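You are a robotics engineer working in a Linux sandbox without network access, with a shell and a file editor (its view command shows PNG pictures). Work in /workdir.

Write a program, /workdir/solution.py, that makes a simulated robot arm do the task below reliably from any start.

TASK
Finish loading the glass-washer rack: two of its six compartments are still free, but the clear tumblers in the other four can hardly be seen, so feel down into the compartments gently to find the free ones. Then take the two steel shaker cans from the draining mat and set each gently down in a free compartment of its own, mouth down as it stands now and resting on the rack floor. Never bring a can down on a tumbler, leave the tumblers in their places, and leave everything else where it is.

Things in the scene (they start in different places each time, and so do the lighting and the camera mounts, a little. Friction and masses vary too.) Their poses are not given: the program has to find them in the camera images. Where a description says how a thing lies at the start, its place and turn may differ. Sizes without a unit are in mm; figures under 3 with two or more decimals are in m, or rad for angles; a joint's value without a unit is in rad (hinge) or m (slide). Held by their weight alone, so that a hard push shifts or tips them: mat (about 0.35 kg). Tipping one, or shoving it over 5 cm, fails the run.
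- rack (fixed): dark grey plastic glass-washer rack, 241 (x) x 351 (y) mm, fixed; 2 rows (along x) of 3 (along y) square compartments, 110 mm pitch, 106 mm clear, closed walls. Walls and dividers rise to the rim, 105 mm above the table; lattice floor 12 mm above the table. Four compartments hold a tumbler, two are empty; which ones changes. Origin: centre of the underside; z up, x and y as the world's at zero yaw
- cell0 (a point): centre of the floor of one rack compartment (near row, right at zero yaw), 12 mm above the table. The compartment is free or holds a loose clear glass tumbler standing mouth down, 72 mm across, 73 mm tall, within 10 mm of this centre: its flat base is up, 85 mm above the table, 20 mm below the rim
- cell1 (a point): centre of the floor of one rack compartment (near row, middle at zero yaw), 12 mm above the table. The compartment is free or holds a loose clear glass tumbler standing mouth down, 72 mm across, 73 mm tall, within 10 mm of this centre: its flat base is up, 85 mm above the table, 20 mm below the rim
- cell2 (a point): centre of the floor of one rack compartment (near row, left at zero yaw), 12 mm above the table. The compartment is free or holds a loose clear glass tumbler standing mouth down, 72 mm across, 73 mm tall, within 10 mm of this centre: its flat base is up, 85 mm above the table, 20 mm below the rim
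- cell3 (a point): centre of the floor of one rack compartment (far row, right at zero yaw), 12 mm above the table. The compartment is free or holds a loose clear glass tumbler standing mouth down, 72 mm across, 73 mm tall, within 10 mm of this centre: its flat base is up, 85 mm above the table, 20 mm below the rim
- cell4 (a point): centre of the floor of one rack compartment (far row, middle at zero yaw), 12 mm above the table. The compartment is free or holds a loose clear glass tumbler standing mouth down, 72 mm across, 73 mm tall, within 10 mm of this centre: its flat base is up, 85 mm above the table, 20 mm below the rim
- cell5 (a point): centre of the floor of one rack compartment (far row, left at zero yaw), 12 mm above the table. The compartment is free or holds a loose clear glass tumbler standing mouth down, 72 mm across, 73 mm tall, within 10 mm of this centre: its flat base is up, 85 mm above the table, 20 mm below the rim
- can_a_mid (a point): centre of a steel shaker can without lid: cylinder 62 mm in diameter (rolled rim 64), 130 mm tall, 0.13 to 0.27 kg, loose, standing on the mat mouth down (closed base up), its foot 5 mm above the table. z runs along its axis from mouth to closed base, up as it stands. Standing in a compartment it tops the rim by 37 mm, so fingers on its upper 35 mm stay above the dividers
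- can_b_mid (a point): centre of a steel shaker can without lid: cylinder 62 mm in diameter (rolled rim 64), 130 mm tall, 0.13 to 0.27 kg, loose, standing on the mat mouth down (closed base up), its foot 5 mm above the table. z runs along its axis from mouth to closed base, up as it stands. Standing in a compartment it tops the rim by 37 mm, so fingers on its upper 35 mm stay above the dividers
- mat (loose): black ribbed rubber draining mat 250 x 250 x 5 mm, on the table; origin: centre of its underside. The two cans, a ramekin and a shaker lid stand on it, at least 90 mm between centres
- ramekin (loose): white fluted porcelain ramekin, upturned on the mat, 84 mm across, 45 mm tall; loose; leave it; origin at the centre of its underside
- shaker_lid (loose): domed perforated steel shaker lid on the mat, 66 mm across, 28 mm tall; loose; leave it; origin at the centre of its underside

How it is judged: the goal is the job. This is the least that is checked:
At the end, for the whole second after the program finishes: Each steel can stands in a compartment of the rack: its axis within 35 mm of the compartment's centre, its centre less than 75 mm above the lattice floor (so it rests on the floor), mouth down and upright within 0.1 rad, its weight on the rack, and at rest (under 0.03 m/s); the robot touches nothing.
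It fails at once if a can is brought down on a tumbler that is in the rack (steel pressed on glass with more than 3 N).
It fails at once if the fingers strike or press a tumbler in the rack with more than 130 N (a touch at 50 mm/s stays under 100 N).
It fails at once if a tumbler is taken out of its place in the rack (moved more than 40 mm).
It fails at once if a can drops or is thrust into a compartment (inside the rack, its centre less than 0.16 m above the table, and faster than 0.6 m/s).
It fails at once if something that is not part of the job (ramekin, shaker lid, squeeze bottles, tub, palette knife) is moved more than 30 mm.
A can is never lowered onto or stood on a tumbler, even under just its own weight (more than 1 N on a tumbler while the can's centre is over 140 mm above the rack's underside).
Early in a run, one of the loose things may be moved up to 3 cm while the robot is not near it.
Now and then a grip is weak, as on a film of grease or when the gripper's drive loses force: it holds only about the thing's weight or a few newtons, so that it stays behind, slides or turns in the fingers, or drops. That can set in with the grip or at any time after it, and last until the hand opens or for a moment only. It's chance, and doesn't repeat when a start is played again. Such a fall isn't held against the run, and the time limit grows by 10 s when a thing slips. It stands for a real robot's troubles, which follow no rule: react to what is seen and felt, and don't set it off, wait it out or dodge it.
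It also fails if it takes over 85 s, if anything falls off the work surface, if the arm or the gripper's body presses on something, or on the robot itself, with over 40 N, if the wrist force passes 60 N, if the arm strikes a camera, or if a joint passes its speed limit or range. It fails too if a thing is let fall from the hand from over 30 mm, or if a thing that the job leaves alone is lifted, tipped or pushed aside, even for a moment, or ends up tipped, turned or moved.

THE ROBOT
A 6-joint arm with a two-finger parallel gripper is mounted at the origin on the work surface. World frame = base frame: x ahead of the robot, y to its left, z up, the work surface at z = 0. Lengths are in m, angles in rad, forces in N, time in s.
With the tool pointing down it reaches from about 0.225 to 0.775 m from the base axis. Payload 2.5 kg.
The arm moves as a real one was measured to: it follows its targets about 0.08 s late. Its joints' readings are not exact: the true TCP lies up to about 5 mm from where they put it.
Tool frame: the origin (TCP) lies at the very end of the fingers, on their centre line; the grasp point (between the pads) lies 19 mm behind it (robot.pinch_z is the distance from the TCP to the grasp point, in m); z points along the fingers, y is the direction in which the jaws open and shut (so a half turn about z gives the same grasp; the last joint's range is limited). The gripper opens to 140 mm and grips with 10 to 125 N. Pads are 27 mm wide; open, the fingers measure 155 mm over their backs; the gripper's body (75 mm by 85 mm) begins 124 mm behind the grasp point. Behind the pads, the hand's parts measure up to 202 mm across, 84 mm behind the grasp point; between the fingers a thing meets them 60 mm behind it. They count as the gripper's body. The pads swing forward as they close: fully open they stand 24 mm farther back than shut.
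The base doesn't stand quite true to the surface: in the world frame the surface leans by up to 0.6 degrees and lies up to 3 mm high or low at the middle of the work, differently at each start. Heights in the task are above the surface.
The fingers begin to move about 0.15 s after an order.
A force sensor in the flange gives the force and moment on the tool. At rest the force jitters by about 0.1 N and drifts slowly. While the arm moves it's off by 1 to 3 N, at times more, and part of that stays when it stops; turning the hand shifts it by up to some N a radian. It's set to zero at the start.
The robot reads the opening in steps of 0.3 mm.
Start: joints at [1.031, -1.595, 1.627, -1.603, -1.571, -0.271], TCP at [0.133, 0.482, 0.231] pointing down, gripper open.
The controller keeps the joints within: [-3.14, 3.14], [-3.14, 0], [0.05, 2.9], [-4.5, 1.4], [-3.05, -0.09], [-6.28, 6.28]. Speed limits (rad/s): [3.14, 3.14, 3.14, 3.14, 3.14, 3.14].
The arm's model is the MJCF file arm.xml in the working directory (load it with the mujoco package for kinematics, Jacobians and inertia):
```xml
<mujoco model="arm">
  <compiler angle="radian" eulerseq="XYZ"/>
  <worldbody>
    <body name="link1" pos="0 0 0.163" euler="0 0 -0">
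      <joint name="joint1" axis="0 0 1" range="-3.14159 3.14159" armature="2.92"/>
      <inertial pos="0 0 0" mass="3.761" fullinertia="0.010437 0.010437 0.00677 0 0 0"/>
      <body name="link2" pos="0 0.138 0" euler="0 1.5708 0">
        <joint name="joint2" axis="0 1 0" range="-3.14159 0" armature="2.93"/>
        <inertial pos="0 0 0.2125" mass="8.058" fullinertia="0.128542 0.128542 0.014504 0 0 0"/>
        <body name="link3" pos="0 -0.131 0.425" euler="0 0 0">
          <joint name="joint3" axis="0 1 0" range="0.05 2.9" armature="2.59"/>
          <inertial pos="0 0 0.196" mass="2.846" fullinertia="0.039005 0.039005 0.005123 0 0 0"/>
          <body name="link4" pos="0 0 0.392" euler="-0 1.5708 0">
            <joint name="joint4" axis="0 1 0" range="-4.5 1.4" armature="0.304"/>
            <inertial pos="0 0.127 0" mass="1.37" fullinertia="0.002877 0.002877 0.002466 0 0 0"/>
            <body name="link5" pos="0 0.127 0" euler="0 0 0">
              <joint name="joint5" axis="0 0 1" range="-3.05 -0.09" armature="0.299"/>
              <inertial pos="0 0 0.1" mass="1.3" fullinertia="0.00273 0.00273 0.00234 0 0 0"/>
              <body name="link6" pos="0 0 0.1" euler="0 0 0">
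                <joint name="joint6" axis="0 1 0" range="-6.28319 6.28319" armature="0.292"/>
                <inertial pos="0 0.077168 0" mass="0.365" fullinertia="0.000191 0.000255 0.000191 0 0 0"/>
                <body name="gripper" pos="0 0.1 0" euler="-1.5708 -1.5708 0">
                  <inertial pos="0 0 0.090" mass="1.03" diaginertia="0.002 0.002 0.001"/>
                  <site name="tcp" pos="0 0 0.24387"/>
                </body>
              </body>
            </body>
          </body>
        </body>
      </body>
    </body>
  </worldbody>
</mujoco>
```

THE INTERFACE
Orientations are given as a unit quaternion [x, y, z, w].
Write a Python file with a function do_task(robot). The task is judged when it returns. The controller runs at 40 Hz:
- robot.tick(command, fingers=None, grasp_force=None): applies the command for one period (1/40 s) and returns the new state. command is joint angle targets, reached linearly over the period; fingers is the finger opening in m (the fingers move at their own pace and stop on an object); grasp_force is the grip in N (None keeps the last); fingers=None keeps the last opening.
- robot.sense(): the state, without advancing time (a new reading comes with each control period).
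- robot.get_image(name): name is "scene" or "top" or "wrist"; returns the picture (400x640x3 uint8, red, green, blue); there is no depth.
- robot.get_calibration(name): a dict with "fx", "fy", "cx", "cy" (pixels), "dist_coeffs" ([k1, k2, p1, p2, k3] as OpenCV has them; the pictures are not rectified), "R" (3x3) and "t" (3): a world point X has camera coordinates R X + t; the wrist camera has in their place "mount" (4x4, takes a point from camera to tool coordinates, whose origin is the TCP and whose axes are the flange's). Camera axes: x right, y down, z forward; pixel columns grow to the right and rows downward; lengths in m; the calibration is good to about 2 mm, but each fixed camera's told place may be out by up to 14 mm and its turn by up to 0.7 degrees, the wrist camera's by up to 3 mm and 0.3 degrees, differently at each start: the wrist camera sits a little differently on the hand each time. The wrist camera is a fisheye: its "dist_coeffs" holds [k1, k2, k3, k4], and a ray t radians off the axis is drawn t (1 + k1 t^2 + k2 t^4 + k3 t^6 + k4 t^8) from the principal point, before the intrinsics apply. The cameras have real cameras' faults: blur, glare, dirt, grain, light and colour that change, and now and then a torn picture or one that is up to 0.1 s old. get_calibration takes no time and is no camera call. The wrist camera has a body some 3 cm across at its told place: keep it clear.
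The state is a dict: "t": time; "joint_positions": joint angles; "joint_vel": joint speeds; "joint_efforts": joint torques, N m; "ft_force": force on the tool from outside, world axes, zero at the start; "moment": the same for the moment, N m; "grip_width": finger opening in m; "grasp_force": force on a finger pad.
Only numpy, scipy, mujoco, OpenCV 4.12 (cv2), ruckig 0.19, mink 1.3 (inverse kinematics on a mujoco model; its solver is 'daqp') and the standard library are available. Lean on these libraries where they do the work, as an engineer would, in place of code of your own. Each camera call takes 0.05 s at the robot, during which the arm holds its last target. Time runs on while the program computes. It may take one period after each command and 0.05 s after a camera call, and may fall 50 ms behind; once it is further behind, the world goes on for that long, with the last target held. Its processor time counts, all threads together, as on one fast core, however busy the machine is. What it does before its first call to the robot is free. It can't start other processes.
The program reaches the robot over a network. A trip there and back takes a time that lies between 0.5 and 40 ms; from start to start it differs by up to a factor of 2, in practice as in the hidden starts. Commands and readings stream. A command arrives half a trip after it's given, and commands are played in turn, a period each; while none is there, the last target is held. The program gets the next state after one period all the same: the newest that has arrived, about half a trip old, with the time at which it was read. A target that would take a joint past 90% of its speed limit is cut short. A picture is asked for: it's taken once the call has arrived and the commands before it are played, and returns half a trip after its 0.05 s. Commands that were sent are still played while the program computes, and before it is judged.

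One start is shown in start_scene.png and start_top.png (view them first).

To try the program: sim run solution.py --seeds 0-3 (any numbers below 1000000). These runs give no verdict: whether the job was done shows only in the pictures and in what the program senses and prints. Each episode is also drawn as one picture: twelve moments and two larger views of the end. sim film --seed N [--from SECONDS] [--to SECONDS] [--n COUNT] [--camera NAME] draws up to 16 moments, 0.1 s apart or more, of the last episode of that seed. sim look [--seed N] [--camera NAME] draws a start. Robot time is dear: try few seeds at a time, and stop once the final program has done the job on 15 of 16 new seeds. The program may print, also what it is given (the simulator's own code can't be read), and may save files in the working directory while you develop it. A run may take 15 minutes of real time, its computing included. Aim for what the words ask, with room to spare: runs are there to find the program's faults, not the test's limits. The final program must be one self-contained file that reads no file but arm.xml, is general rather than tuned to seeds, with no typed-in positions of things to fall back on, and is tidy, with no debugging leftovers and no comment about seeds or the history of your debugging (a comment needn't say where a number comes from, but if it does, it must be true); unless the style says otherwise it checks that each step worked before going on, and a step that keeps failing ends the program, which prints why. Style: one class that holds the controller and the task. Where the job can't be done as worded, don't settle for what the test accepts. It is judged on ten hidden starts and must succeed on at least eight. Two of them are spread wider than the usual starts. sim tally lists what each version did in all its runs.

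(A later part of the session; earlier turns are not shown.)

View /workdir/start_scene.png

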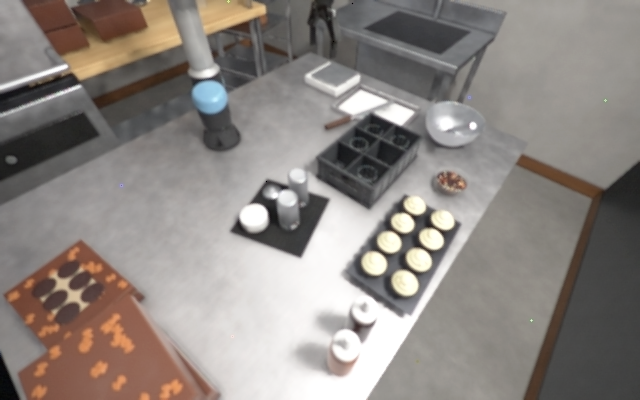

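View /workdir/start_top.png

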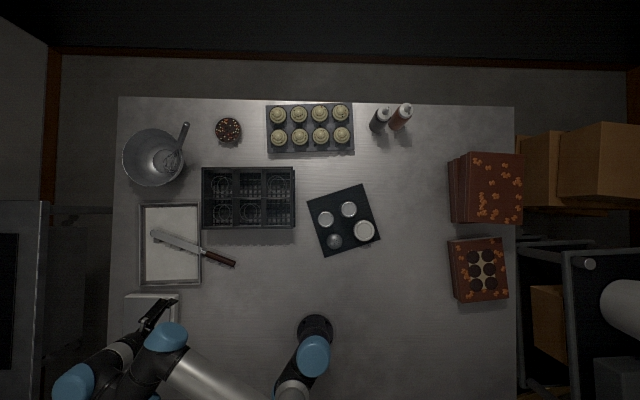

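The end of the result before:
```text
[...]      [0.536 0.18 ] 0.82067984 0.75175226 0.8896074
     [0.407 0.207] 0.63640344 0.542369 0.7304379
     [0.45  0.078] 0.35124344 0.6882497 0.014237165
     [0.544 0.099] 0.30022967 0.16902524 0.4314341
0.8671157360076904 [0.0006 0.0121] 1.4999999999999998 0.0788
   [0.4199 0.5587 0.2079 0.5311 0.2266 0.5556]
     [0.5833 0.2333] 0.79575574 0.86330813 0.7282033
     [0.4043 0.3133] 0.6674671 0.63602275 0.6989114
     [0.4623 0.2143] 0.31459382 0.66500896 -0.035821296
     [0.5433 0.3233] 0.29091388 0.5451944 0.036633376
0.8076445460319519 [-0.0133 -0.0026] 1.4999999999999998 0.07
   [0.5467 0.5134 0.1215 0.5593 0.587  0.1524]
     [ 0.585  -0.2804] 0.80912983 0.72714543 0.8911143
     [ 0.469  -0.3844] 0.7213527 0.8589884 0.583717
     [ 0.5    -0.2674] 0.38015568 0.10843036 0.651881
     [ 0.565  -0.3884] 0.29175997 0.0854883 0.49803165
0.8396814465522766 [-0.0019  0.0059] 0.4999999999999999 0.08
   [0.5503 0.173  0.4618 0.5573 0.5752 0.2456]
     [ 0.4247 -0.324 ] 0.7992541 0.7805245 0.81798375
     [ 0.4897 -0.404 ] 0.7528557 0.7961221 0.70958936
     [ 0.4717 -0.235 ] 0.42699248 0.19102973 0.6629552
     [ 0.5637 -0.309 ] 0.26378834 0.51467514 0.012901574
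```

```bash
cd /workdir; source dev/inj.sh; inj 22 flag "z>.17"; inj 59 flag "d>.05"; sim run solution.py --seeds 1000-1007
```

```text
seed 22: ran (71.05 s, 1.59 s of it while the program computed)
  peaks (forces smoothed over 0.04 s; joint_speed as a share of its limit): {'wrist_N': 20.04, 'joint_speed': 0.35}
  printed:
     6.2 touch feel_for_free_ 0.0209
     9.8 touch feel_for_free_ 0.0205
     13.1 touch feel_for_free_ 0.0205
     16.5 touch feel_for_free_ 0.0208
     31.4 standing_cans< [(array([-44.,  44.]), 0.131, 0.84), (array([ 78., -48.]), 0.131, 0.82)]
     33.0 look_closely<t [(array([-1.,  0.]), 0.135, 0.82)]
    INJECT 35.525 [ 0.4128 -0.184   0.176 ]
     39.8 touch set_down<lift< 0.0154
     44.7 standing_cans< [(array([1., 0.]), 0.13, 0.87), (array([123., -91.]), 0.13, 0.64)]
     46.4 look_closely<t [(array([0., 0.]), 0.134, 0.82)]
     51.1 insert<transfe [(array([-1.,  0.]), 0.277, 0.61)]
     55.5 touch set_down<inser 0.0148
     57.1 look_closely<l [(array([1., 1.]), 0.142, 0.68)]
     59.0 look_closely<t [(array([-2.,  1.]), 0.133, 0.83)]
     63.5 insert<transfe [(array([0., 1.]), 0.277, 0.68)]
     68.0 touch set_down<inser 0.0141
     69.6 look_closely<l [(array([2., 0.]), 0.142, 0.76)]
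    Both cans stand in the rack.
    dev/r_0.564_0.176.pkl
seed 22 drawn, picture: /workdir/pics/film_31_22.png
1 run
seed 59: ran (60.28 s, 1.07 s of it while the program computed)
  peaks (forces smoothed over 0.04 s; joint_speed as a share of its limit): {'wrist_N': 16.41, 'joint_speed': 0.54}
  printed:
     6.0 touch feel_for_free_ 0.0232
     9.1 touch feel_for_free_ 0.0238
     12.2 touch feel_for_free_ 0.023
     15.4 touch feel_for_free_ 0.0223
     30.0 standing_cans< [(array([-13., -51.]), 0.139, 0.79), (array([-66.,  36.]), 0.139, 0.77)]
     32.0 look_closely<t [(array([ 1., -2.]), 0.133, 0.76)]
    INJECT 35.325 [ 0.5017 -0.1419  0.243 ]
     36.9 insert<transfe [(array([2., 2.]), 0.277, 0.65)]
     43.8 touch set_down<inser 0.0134
     45.4 look_closely<l [(array([ 2., -1.]), 0.142, 0.69)]
     47.5 look_closely<t [(array([-1., -1.]), 0.137, 0.78)]
     52.5 insert<transfe [(array([1., 2.]), 0.277, 0.67)]
     57.3 touch set_down<inser 0.0115
     58.9 look_closely<l [(array([2., 1.]), 0.142, 0.69)]
    Both cans stand in the rack.
    dev/r_0.595_0.185.pkl
seed 59 drawn, picture: /workdir/pics/film_32_59.png
1 run
seed 1000: ran (44.54 s, 0.86 s of it while the program computed)
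  peaks (forces smoothed over 0.04 s; joint_speed as a share of its limit): {'wrist_N': 8.3, 'joint_speed': 0.4}
  printed:
    Both cans stand in the rack.
seed 1001: ran (54.3 s, 1.37 s of it while the program computed)
  peaks (forces smoothed over 0.04 s; joint_speed as a share of its limit): {'wrist_N': 6.64, 'joint_speed': 0.52}
  printed:
    The grip gives way at 35.0 s.
    Both cans stand in the rack.
seed 1002: ran (44.73 s, 0.86 s of it while the program computed)
  peaks (forces smoothed over 0.04 s; joint_speed as a share of its limit): {'wrist_N': 9.26, 'joint_speed': 0.41}
  printed:
    Both cans stand in the rack.
seed 1003: ran (43.71 s, 0.97 s of it while the program computed)
  peaks (forces smoothed over 0.04 s; joint_speed as a share of its limit): {'wrist_N': 6.76, 'joint_speed': 0.49}
  printed:
    Both cans stand in the rack.
seed 1004: ran (44.23 s, 0.93 s of it while the program computed)
  peaks (forces smoothed over 0.04 s; joint_speed as a share of its limit): {'wrist_N': 9.2, 'joint_speed': 0.48}
  printed:
    Both cans stand in the rack.
seed 1005: ran (45.19 s, 0.98 s of it while the program computed)
  peaks (forces smoothed over 0.04 s; joint_speed as a share of its limit): {'wrist_N': 7.61, 'joint_speed': 0.48}
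  printed:
    Both cans stand in the rack.
seed 1006: ran (45.61 s, 0.93 s of it while the program computed)
  peaks (forces smoothed over 0.04 s; joint_speed as a share of its limit): {'wrist_N': 8.38, 'joint_speed': 0.39}
  printed:
    Both cans stand in the rack.
seed 1007: ran (43.03 s, 0.97 s of it while the program computed)
  peaks (forces smoothed over 0.04 s; joint_speed as a share of its limit): {'wrist_N': 8.3, 'joint_speed': 0.4}
  printed:
    Both cans stand in the rack.
seed 1000 drawn, picture: /workdir/pics/film_40_1000.png
seed 1001 drawn, picture: /workdir/pics/film_40_1001.png
seed 1002 drawn, picture: /workdir/pics/film_40_1002.png
seed 1003 drawn, picture: /workdir/pics/film_40_1003.png
seed 1004 drawn, picture: /workdir/pics/film_40_1004.png
seed 1005 drawn, picture: /workdir/pics/film_40_1005.png
seed 1006 drawn, picture: /workdir/pics/film_40_1006.png
seed 1007 drawn, picture: /workdir/pics/film_40_1007.png
8 run
```

```bash
cd /workdir; sim run solution.py --seeds 1008-1015 | grep -v drawn; python -c "
import cv2,numpy as np,glob
im=[]
for s in range(1000,1016):
    a=cv2.imread(glob.glob(f'pics/film_*_{s}.png')[0])
    im.append(cv2.resize(np.hstack([np.vstack([a[:225,:300],a[450:675,900:]]),a[-450:,:600]]),None,fx=1,fy=1))
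for k,n in ((0,'m'),(8,'m2')): cv2.imwrite(f'dev/{n}.png',np.vstack([np.hstack(im[i:i+2]) for i in range(k,k+8,2)]))"
```

View /workdir/dev/m.png

View /workdir/dev/m2.png

```text
seed 1008: ran (42.79 s, 0.94 s of it while the program computed)
  peaks (forces smoothed over 0.04 s; joint_speed as a share of its limit): {'wrist_N': 6.99, 'joint_speed': 0.34}
  printed:
    Both cans stand in the rack.
seed 1009: ran (44.89 s, 0.93 s of it while the program computed)
  peaks (forces smoothed over 0.04 s; joint_speed as a share of its limit): {'wrist_N': 8.5, 'joint_speed': 0.58}
  printed:
    Both cans stand in the rack.
seed 1010: ran (43.25 s, 0.97 s of it while the program computed)
  peaks (forces smoothed over 0.04 s; joint_speed as a share of its limit): {'wrist_N': 10.95, 'joint_speed': 0.45}
  printed:
    Both cans stand in the rack.
seed 1011: ran (42.84 s, 0.96 s of it while the program computed)
  peaks (forces smoothed over 0.04 s; joint_speed as a share of its limit): {'wrist_N': 7.93, 'joint_speed': 0.41}
  printed:
    Both cans stand in the rack.
seed 1012: ran (53.55 s, 1.34 s of it while the program computed)
  peaks (forces smoothed over 0.04 s; joint_speed as a share of its limit): {'wrist_N': 7.92, 'joint_speed': 0.44}
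  printed:
    The grip gives way at 34.3 s.
    Both cans stand in the rack.
seed 1013: ran (46.21 s, 0.86 s of it while the program computed)
  peaks (forces smoothed over 0.04 s; joint_speed as a share of its limit): {'wrist_N': 11.98, 'joint_speed': 0.76}
  printed:
    The grip gives way at 23.2 s.
    Both cans stand in the rack.
seed 1014: ran (43.01 s, 1.0 s of it while the program computed)
  peaks (forces smoothed over 0.04 s; joint_speed as a share of its limit): {'wrist_N': 6.93, 'joint_speed': 0.32}
  printed:
    Both cans stand in the rack.
seed 1015: ran (42.22 s, 0.93 s of it while the program computed)
  peaks (forces smoothed over 0.04 s; joint_speed as a share of its limit): {'wrist_N': 8.13, 'joint_speed': 0.41}
  printed:
    Both cans stand in the rack.
8 run
```

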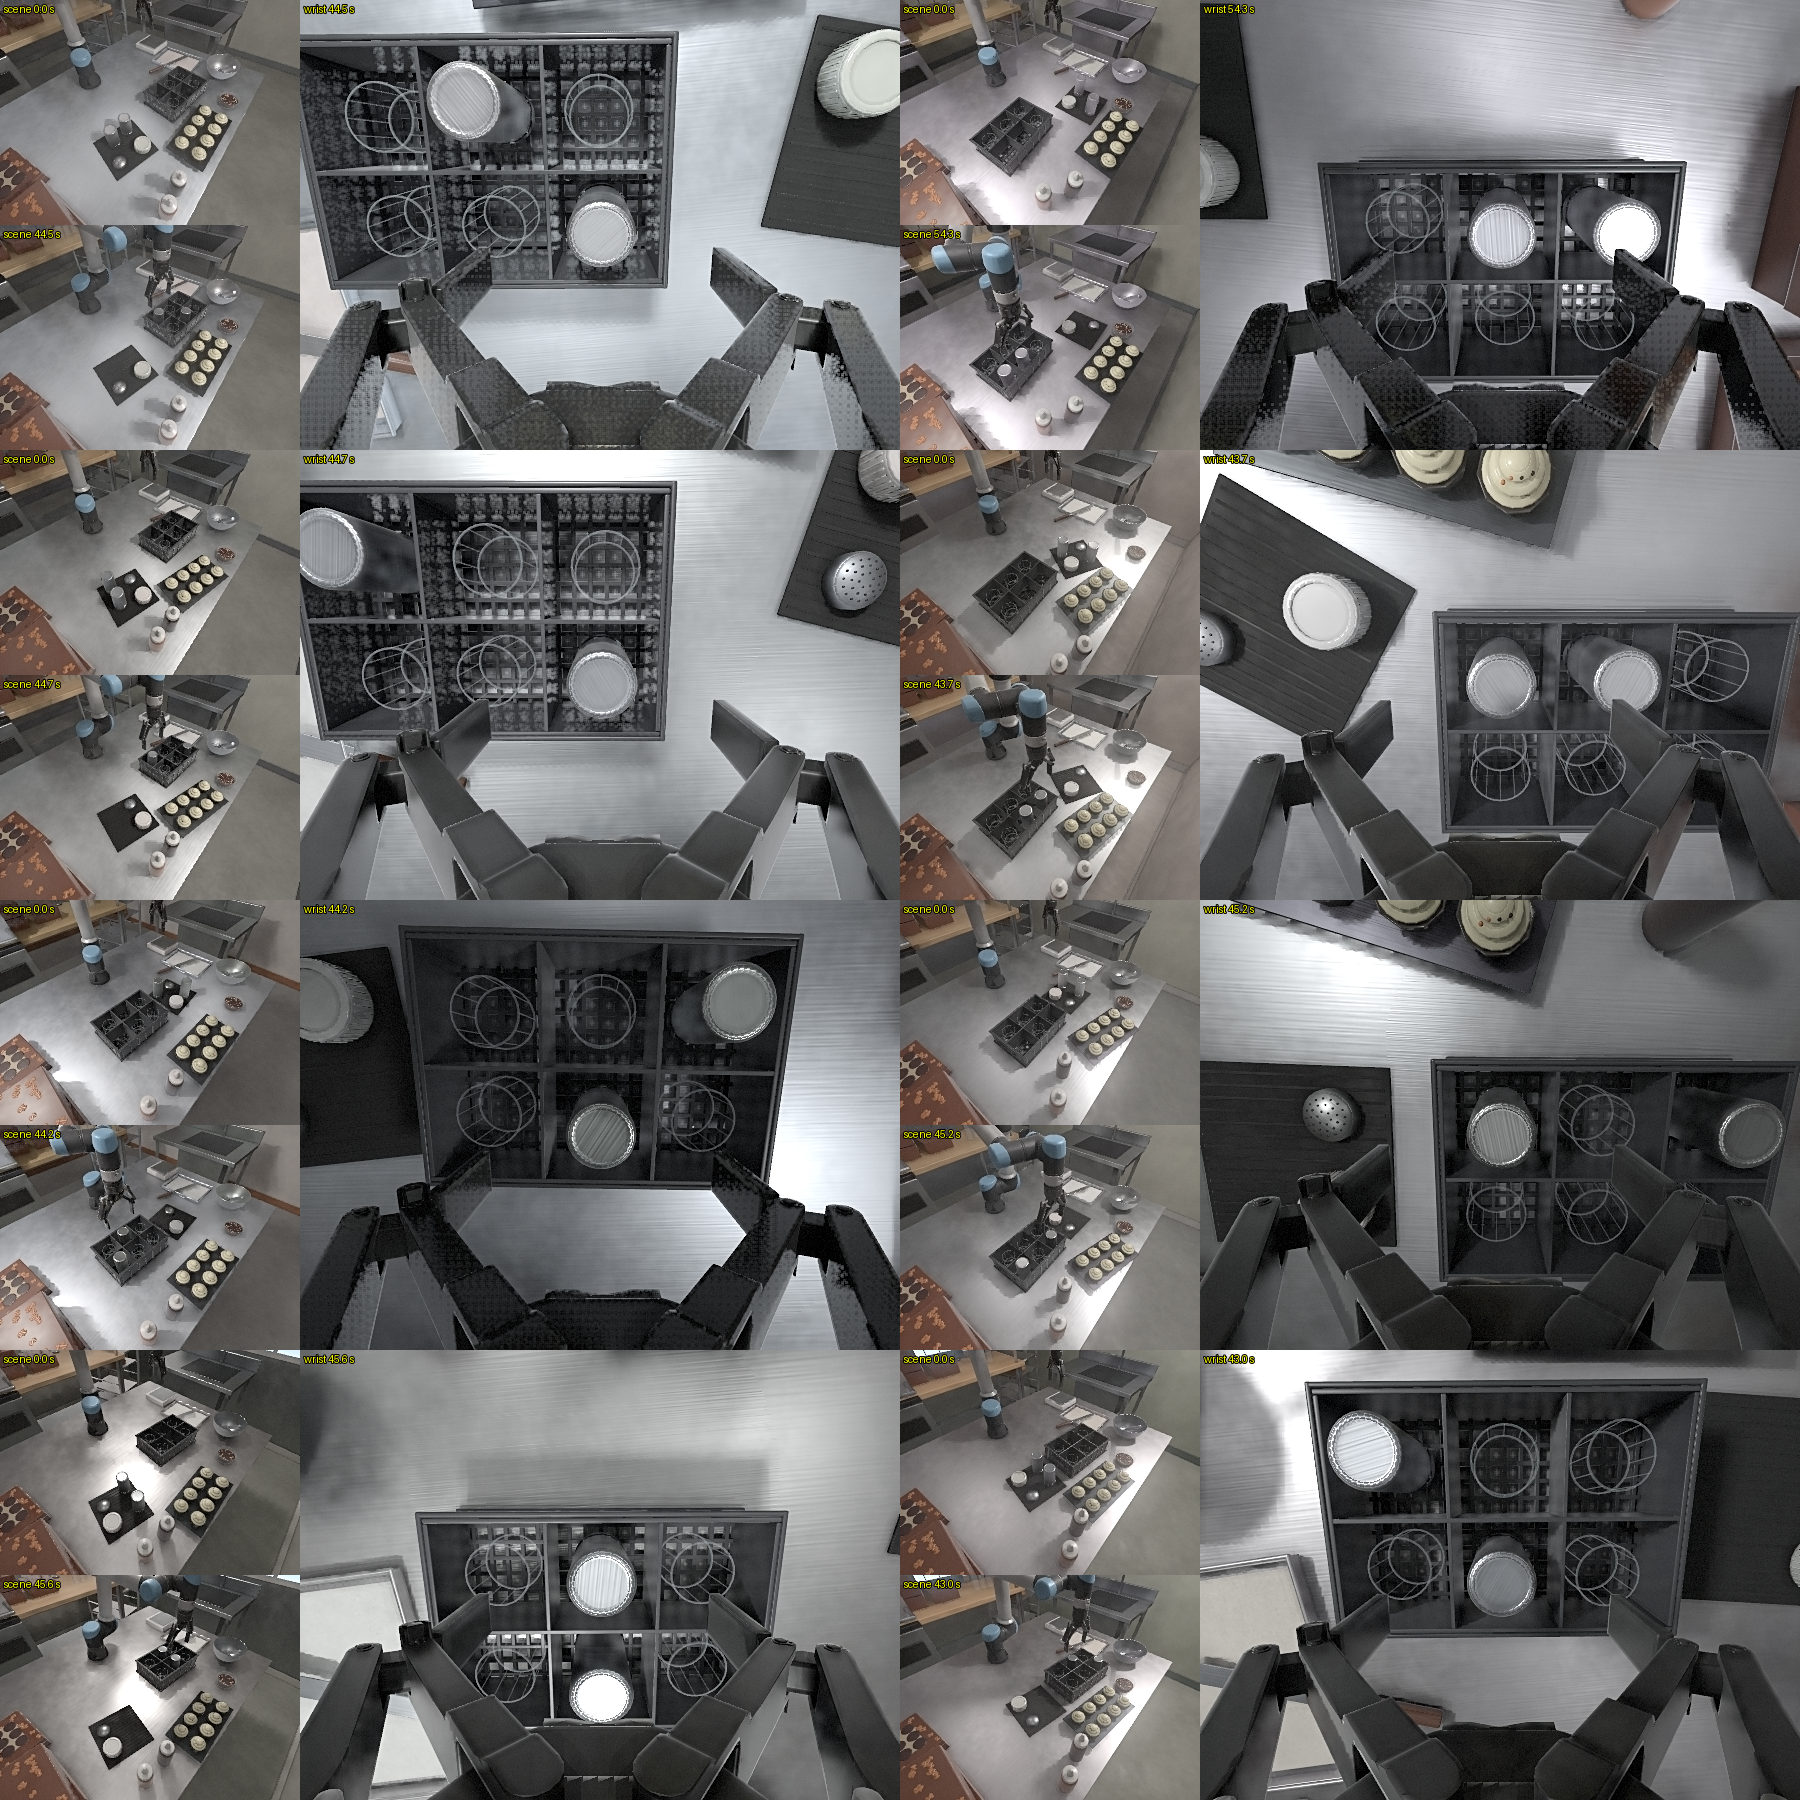

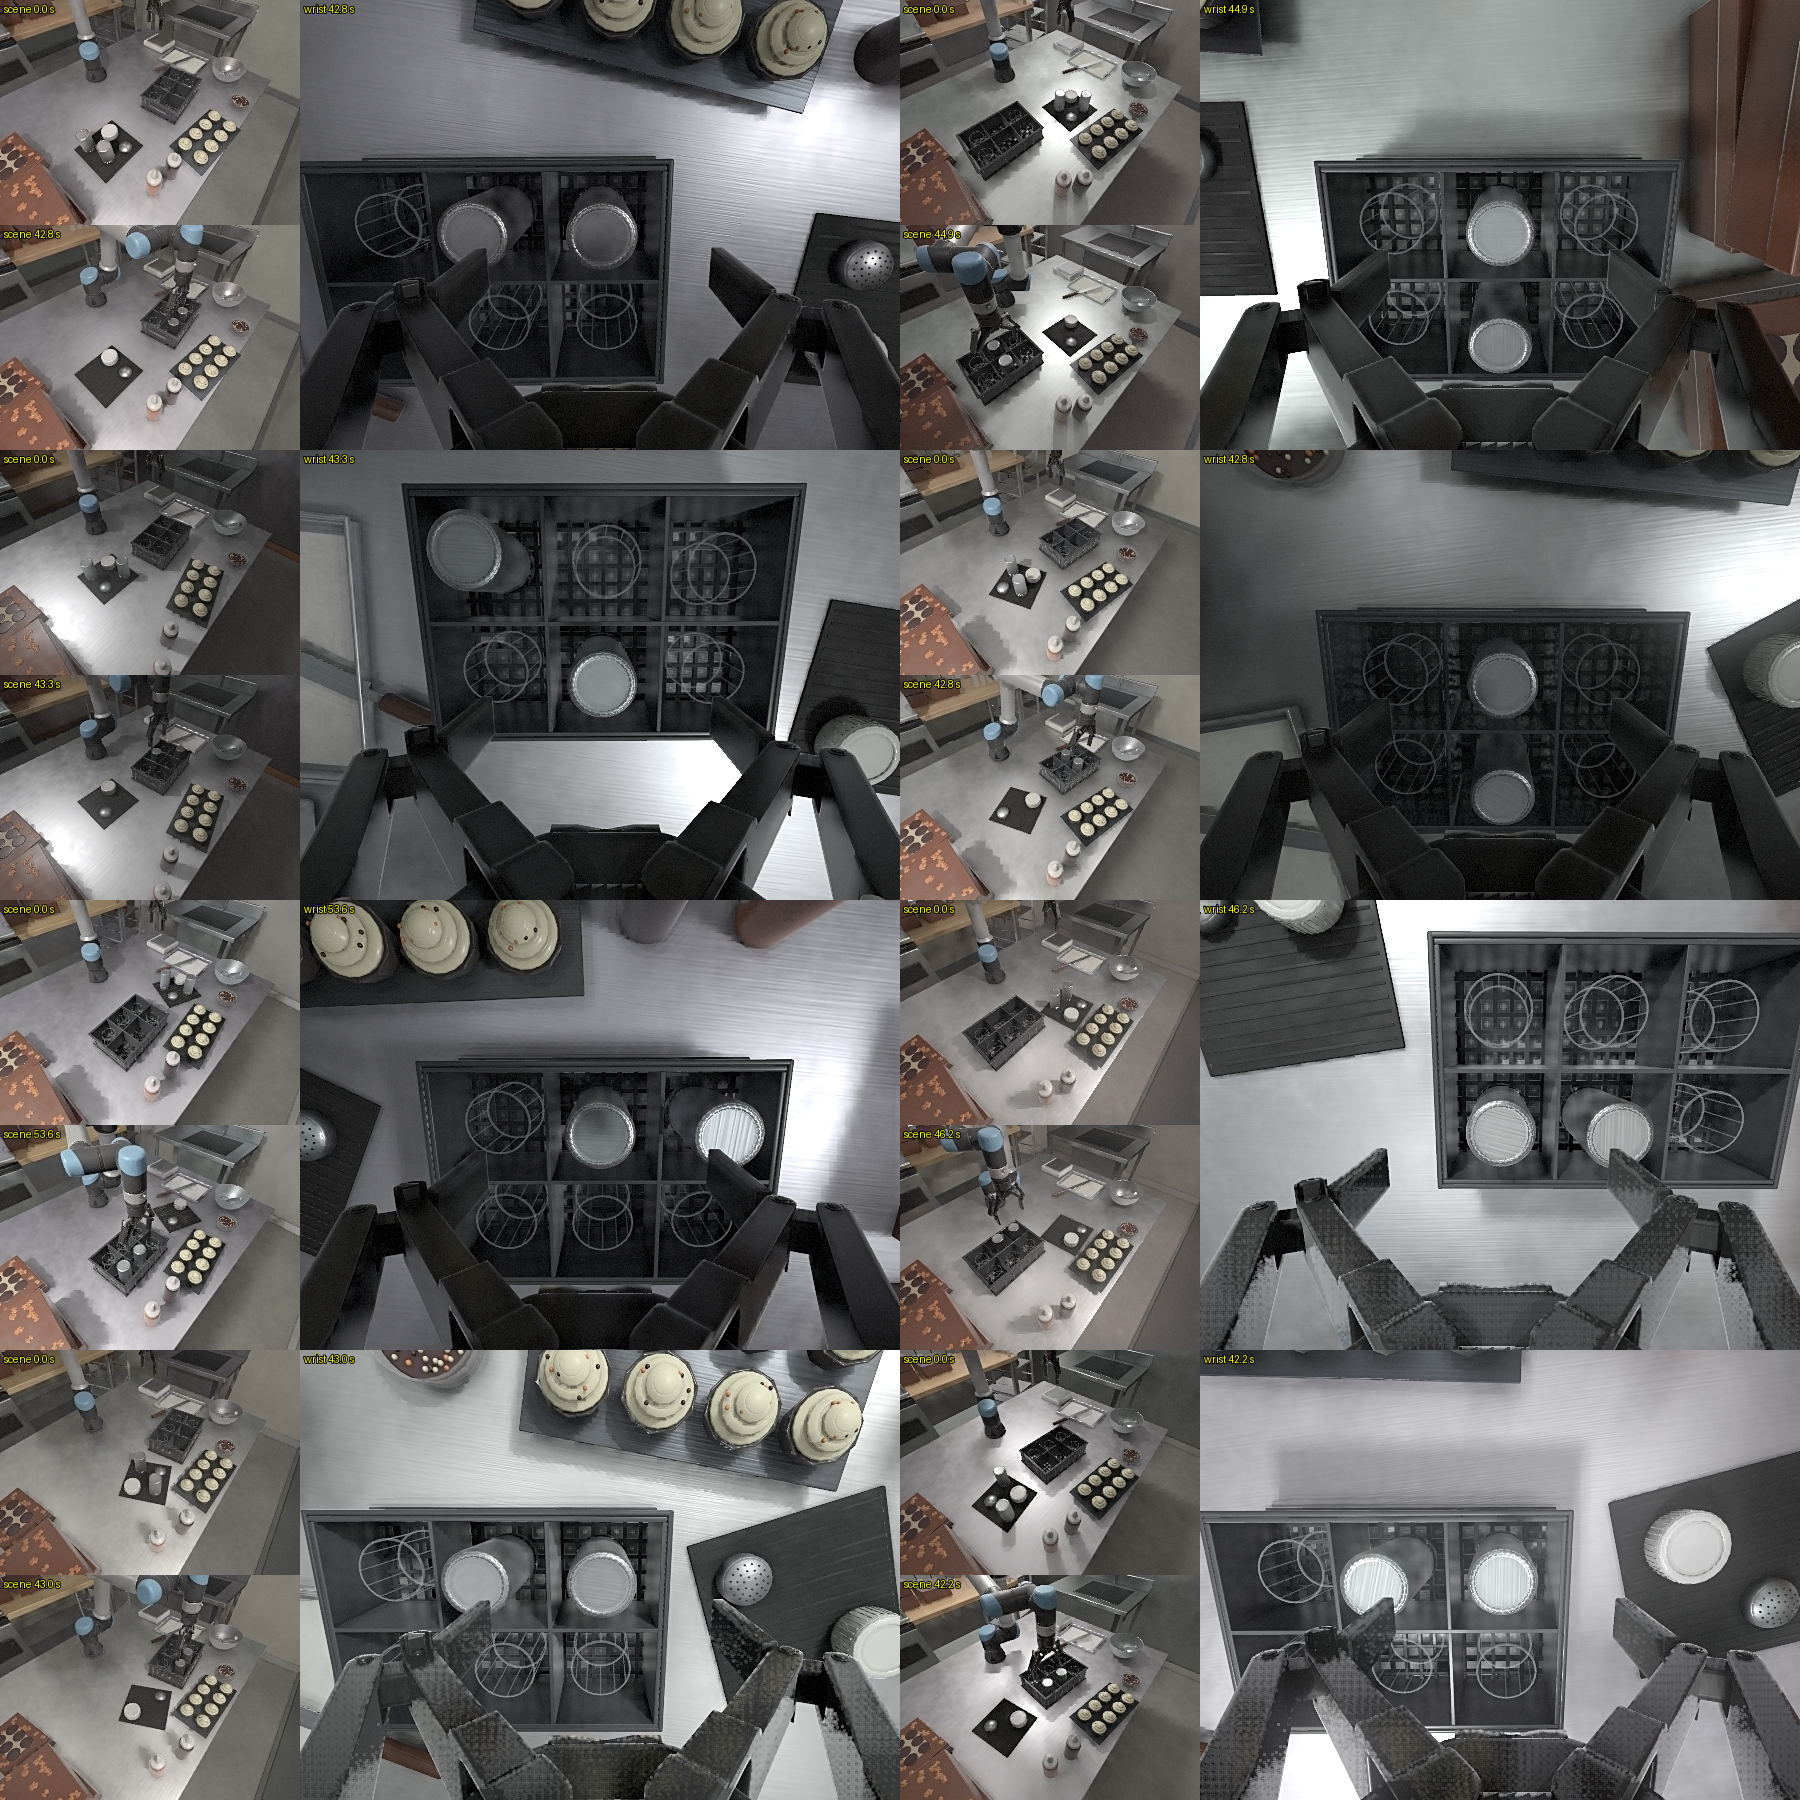

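```bash
cd /workdir; a=$(sim film --seed 1001 --from 34.6 --to 38 --n 8 --camera wrist|sed 's/.*: //'); b=$(sim film --seed 1012 --from 33.9 --to 37.5 --n 8 --camera wrist|sed 's/.*: //'); c=$(sim film --seed 1013 --from 22.9 --to 30 --n 8 --camera wrist|sed 's/.*: //'); python -c "
import cv2,numpy as np
cv2.imwrite('dev/m.png',np.vstack([cv2.imread(f) for f in '$a $b $c'.split()]))"; sim tally | tail -20; grep -n "seed\|pickle\|open(" solution.py; sed -n 1,80p solution.py
```

View /workdir/dev/m.png

```text
versions 1-2: 3 runs
version 3, dev/c0.py: 7 runs, on seeds 8-11,37-39; peak wrist force 2 N, highest fall 0 mm, largest shift of a thing to be left alone 0 mm
version 4, dev/w.py: 6 runs, on seeds 0-5; peak wrist force 27 N, highest fall 0 mm, largest shift of a thing to be left alone 0 mm
version 5, dev/w.py: 8 runs, on seeds 6-13; peak wrist force 9 N, highest fall 0 mm, largest shift of a thing to be left alone 0 mm
version 6, dev/i14.py: 1 runs, on seeds 14; peak wrist force 8 N, highest fall 53 mm, largest shift of a thing to be left alone 0 mm
version 7, dev/i15.py: 1 runs, on seeds 15; peak wrist force 6 N, highest fall 120 mm, largest shift of a thing to be left alone 0 mm
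version 8, dev/i16.py: 1 runs, on seeds 16; peak wrist force 20 N, highest fall 0 mm, largest shift of a thing to be left alone 1 mm
version 9, dev/i17.py: 1 runs, on seeds 17; peak wrist force 8 N, highest fall 81 mm, largest shift of a thing to be left alone 0 mm
version 10, dev/i18.py: 1 runs, on seeds 18; peak wrist force 8 N, highest fall 108 mm, largest shift of a thing to be left alone 0 mm
version 11, dev/i19.py: 1 runs, on seeds 19; peak wrist force 12 N, highest fall 27 mm, largest shift of a thing to be left alone 0 mm
version 12, dev/i22.py: 1 runs, on seeds 22; peak wrist force 20 N, highest fall 0 mm, largest shift of a thing to be left alone 1 mm
version 13, dev/i59.py: 1 runs, on seeds 59; peak wrist force 16 N, highest fall 0 mm, largest shift of a thing to be left alone 1 mm
version 14, solution.py as it stands: 16 runs, on seeds 1000-1015; peak wrist force 12 N, highest fall 1 mm, largest shift of a thing to be left alone 0 mm
"""Load two steel shaker cans into the free compartments of a glass-washer rack."""
from collections import namedtuple

import cv2
import mink
import mujoco
import numpy as np
import ruckig
from scipy.spatial.transform import Rotation

cv2.setNumThreads(1)

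DT = 1 / 40

# The things (m).
RIM_SIZE, RIM_Z, FLOOR_Z, PITCH = (0.238, 0.348), 0.105, 0.012, 0.110
TUMBLER_RADIUS, TUMBLER_Z = 0.036, 0.085
MAT_SIZE, MAT_Z = (0.250, 0.250), 0.005
CAN_RADIUS, CAN_HEIGHT = 0.031, 0.130

# The hand (m, N).
OPEN, AROUND_CAN, RELEASED = 0.140, 0.105, 0.085
PROBE_GRIP, GRIP_FORCE, FULL_GRIP = 30.0, 50.0, 125.0
GRIP_DEPTH = 0.034  # TCP below the top of a held can
HANG = CAN_HEIGHT - GRIP_DEPTH  # mouth of a held can below the TCP

# Motion (m, m/s, N).
RACK_LOOK_Z, SURVEY_Z = 0.32, 0.28
HOVER = 0.055  # TCP above a can's top for a close look
TOUCH_SPEED, TOUCH_FORCE = 0.015, 3.5

# Least scores (out of 1) at which a thing counts as seen.
BOX_SEEN, CAN_SEEN = 0.6, 0.45

# A picture with the pose of its camera: a point X has camera coordinates R X + t.
View = namedtuple("View", "grey calibration R t")


class Failure(Exception):
    """A step of the job could not be done."""


def turn(angle):
    """2D rotation matrix."""
    c, s = np.cos(angle), np.sin(angle)
    return np.array([[c, -s], [s, c]])


def pointing_down(yaw):
    """Tool orientation with the fingers down and the camera side towards yaw."""
    c, s = np.cos(yaw), np.sin(yaw)
    return np.array([[c, s, 0], [s, -c, 0], [0, 0, -1.0]])


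def gap(a, b):
    """Horizontal distance between two points."""
    return np.linalg.norm(a[:2] - b[:2])


class RackLoader:
    def __init__(self, robot):
        self.robot = robot
        self.model = mujoco.MjModel.from_xml_path("arm.xml")
        self.data = mujoco.MjData(self.model)
        self.configuration = mink.Configuration(self.model)
        self.tcp_task = mink.FrameTask("tcp", "site", position_cost=1.0, orientation_cost=0.3)
        self.state = robot.sense()
        self.joints = np.array(self.state["joint_positions"])
        self.position, self.rotation = self.tool_pose()
        self.hand_order = {}
        self.rack = self.rack_yaw = None
        self.gripping = self.grip_weakened = False

    # ---- Motion ----

    def tool_pose(self):
        """Measured position and orientation of the TCP."""
        self.data.qpos[:] = self.state["joint_positions"]
        mujoco.mj_kinematics(self.model, self.data)
        site = self.data.site("tcp")
```

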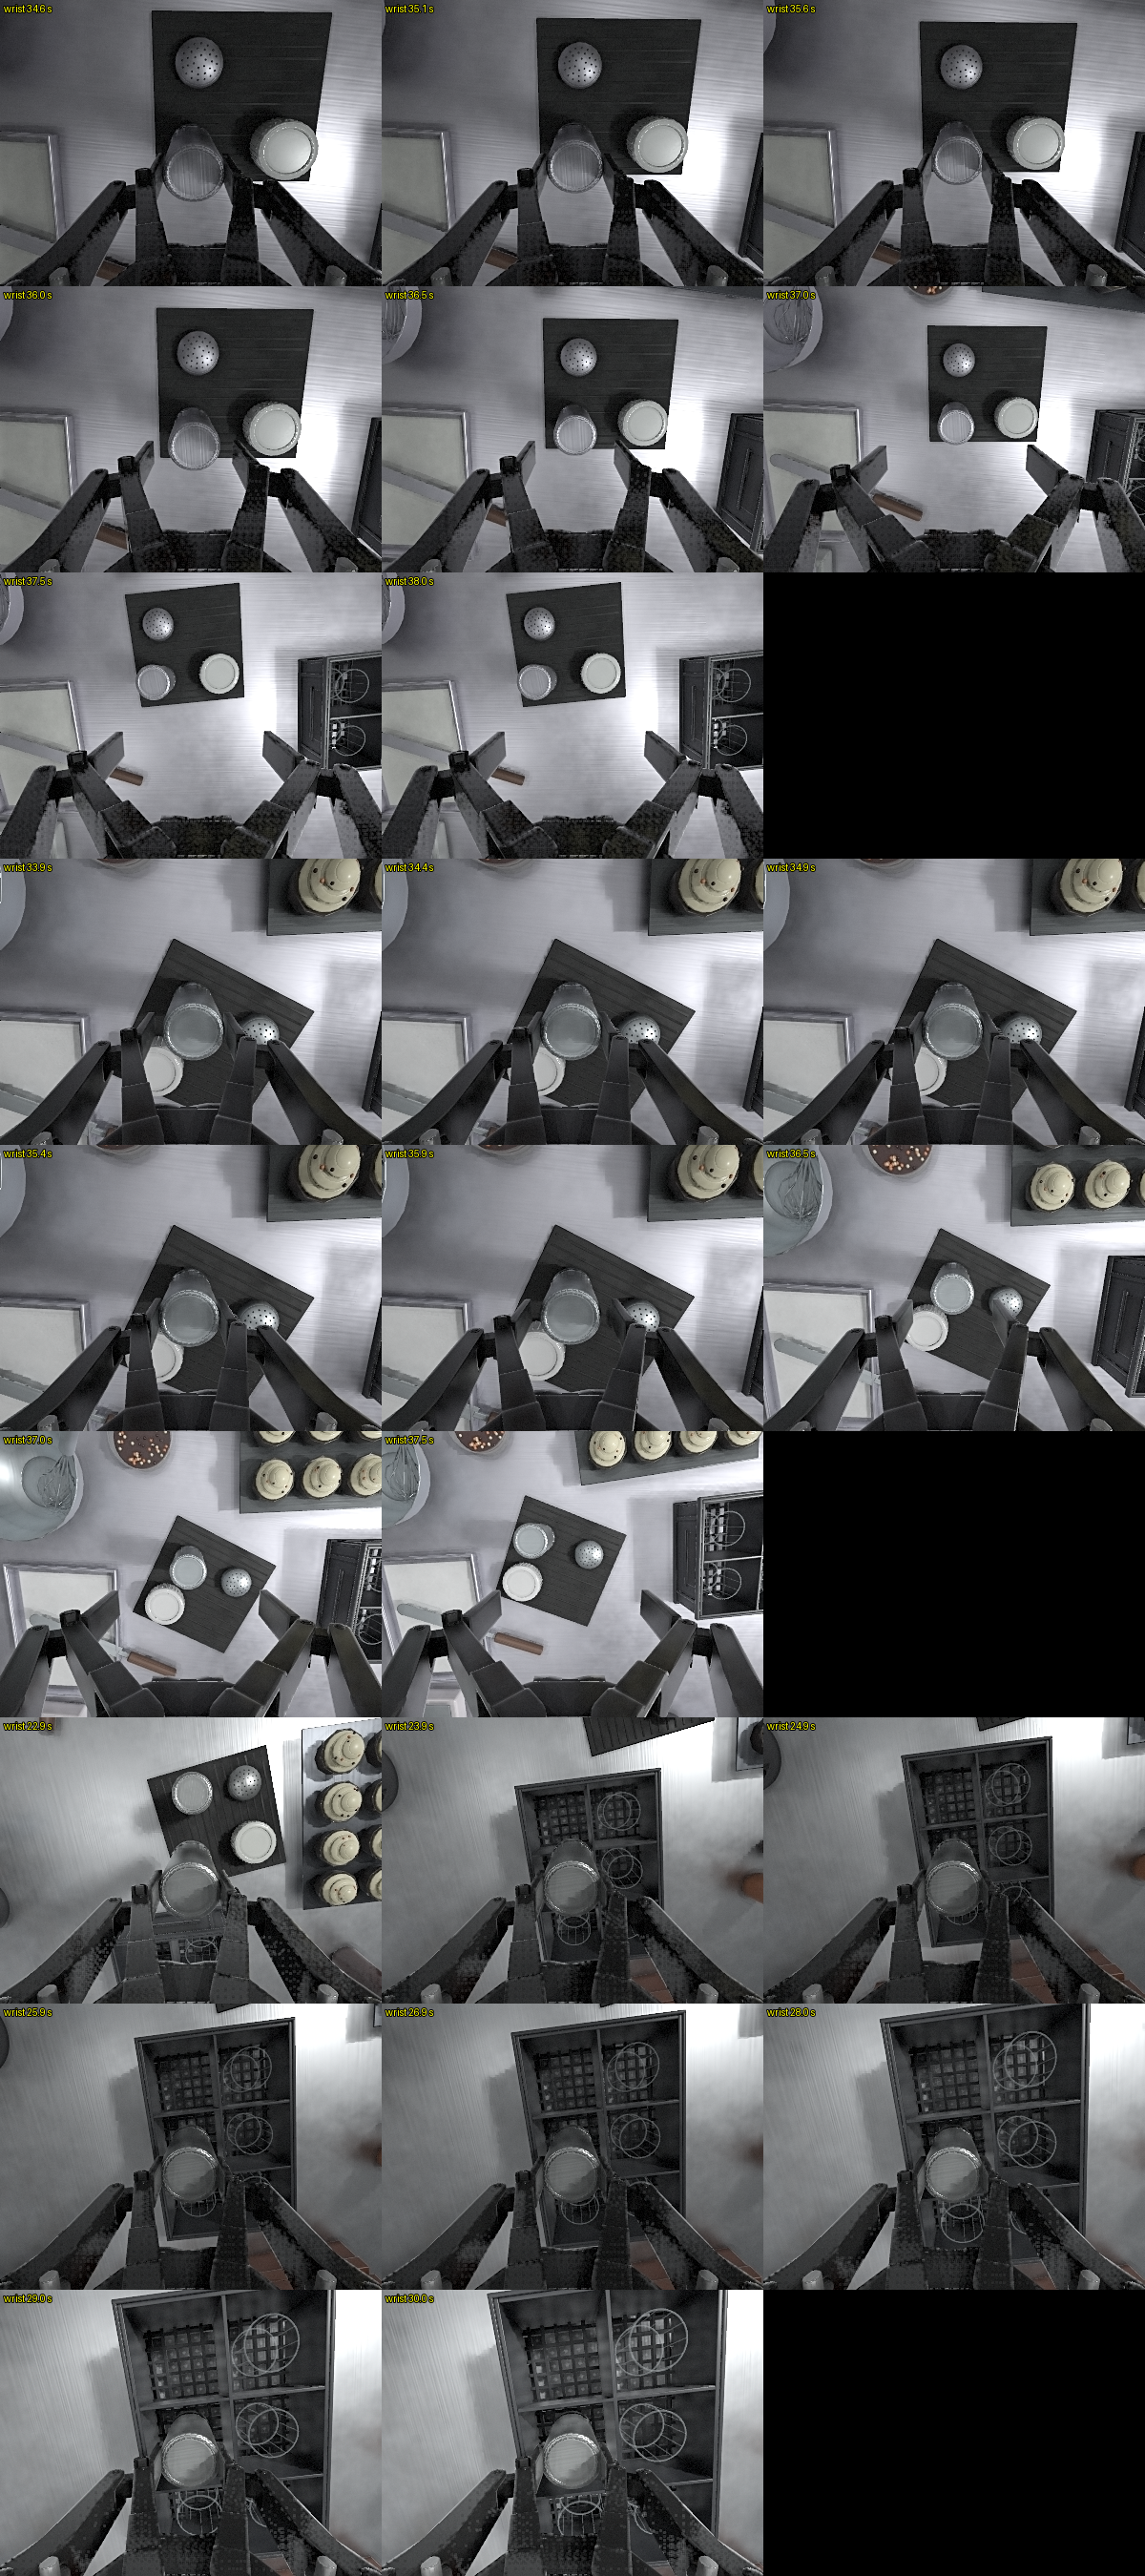

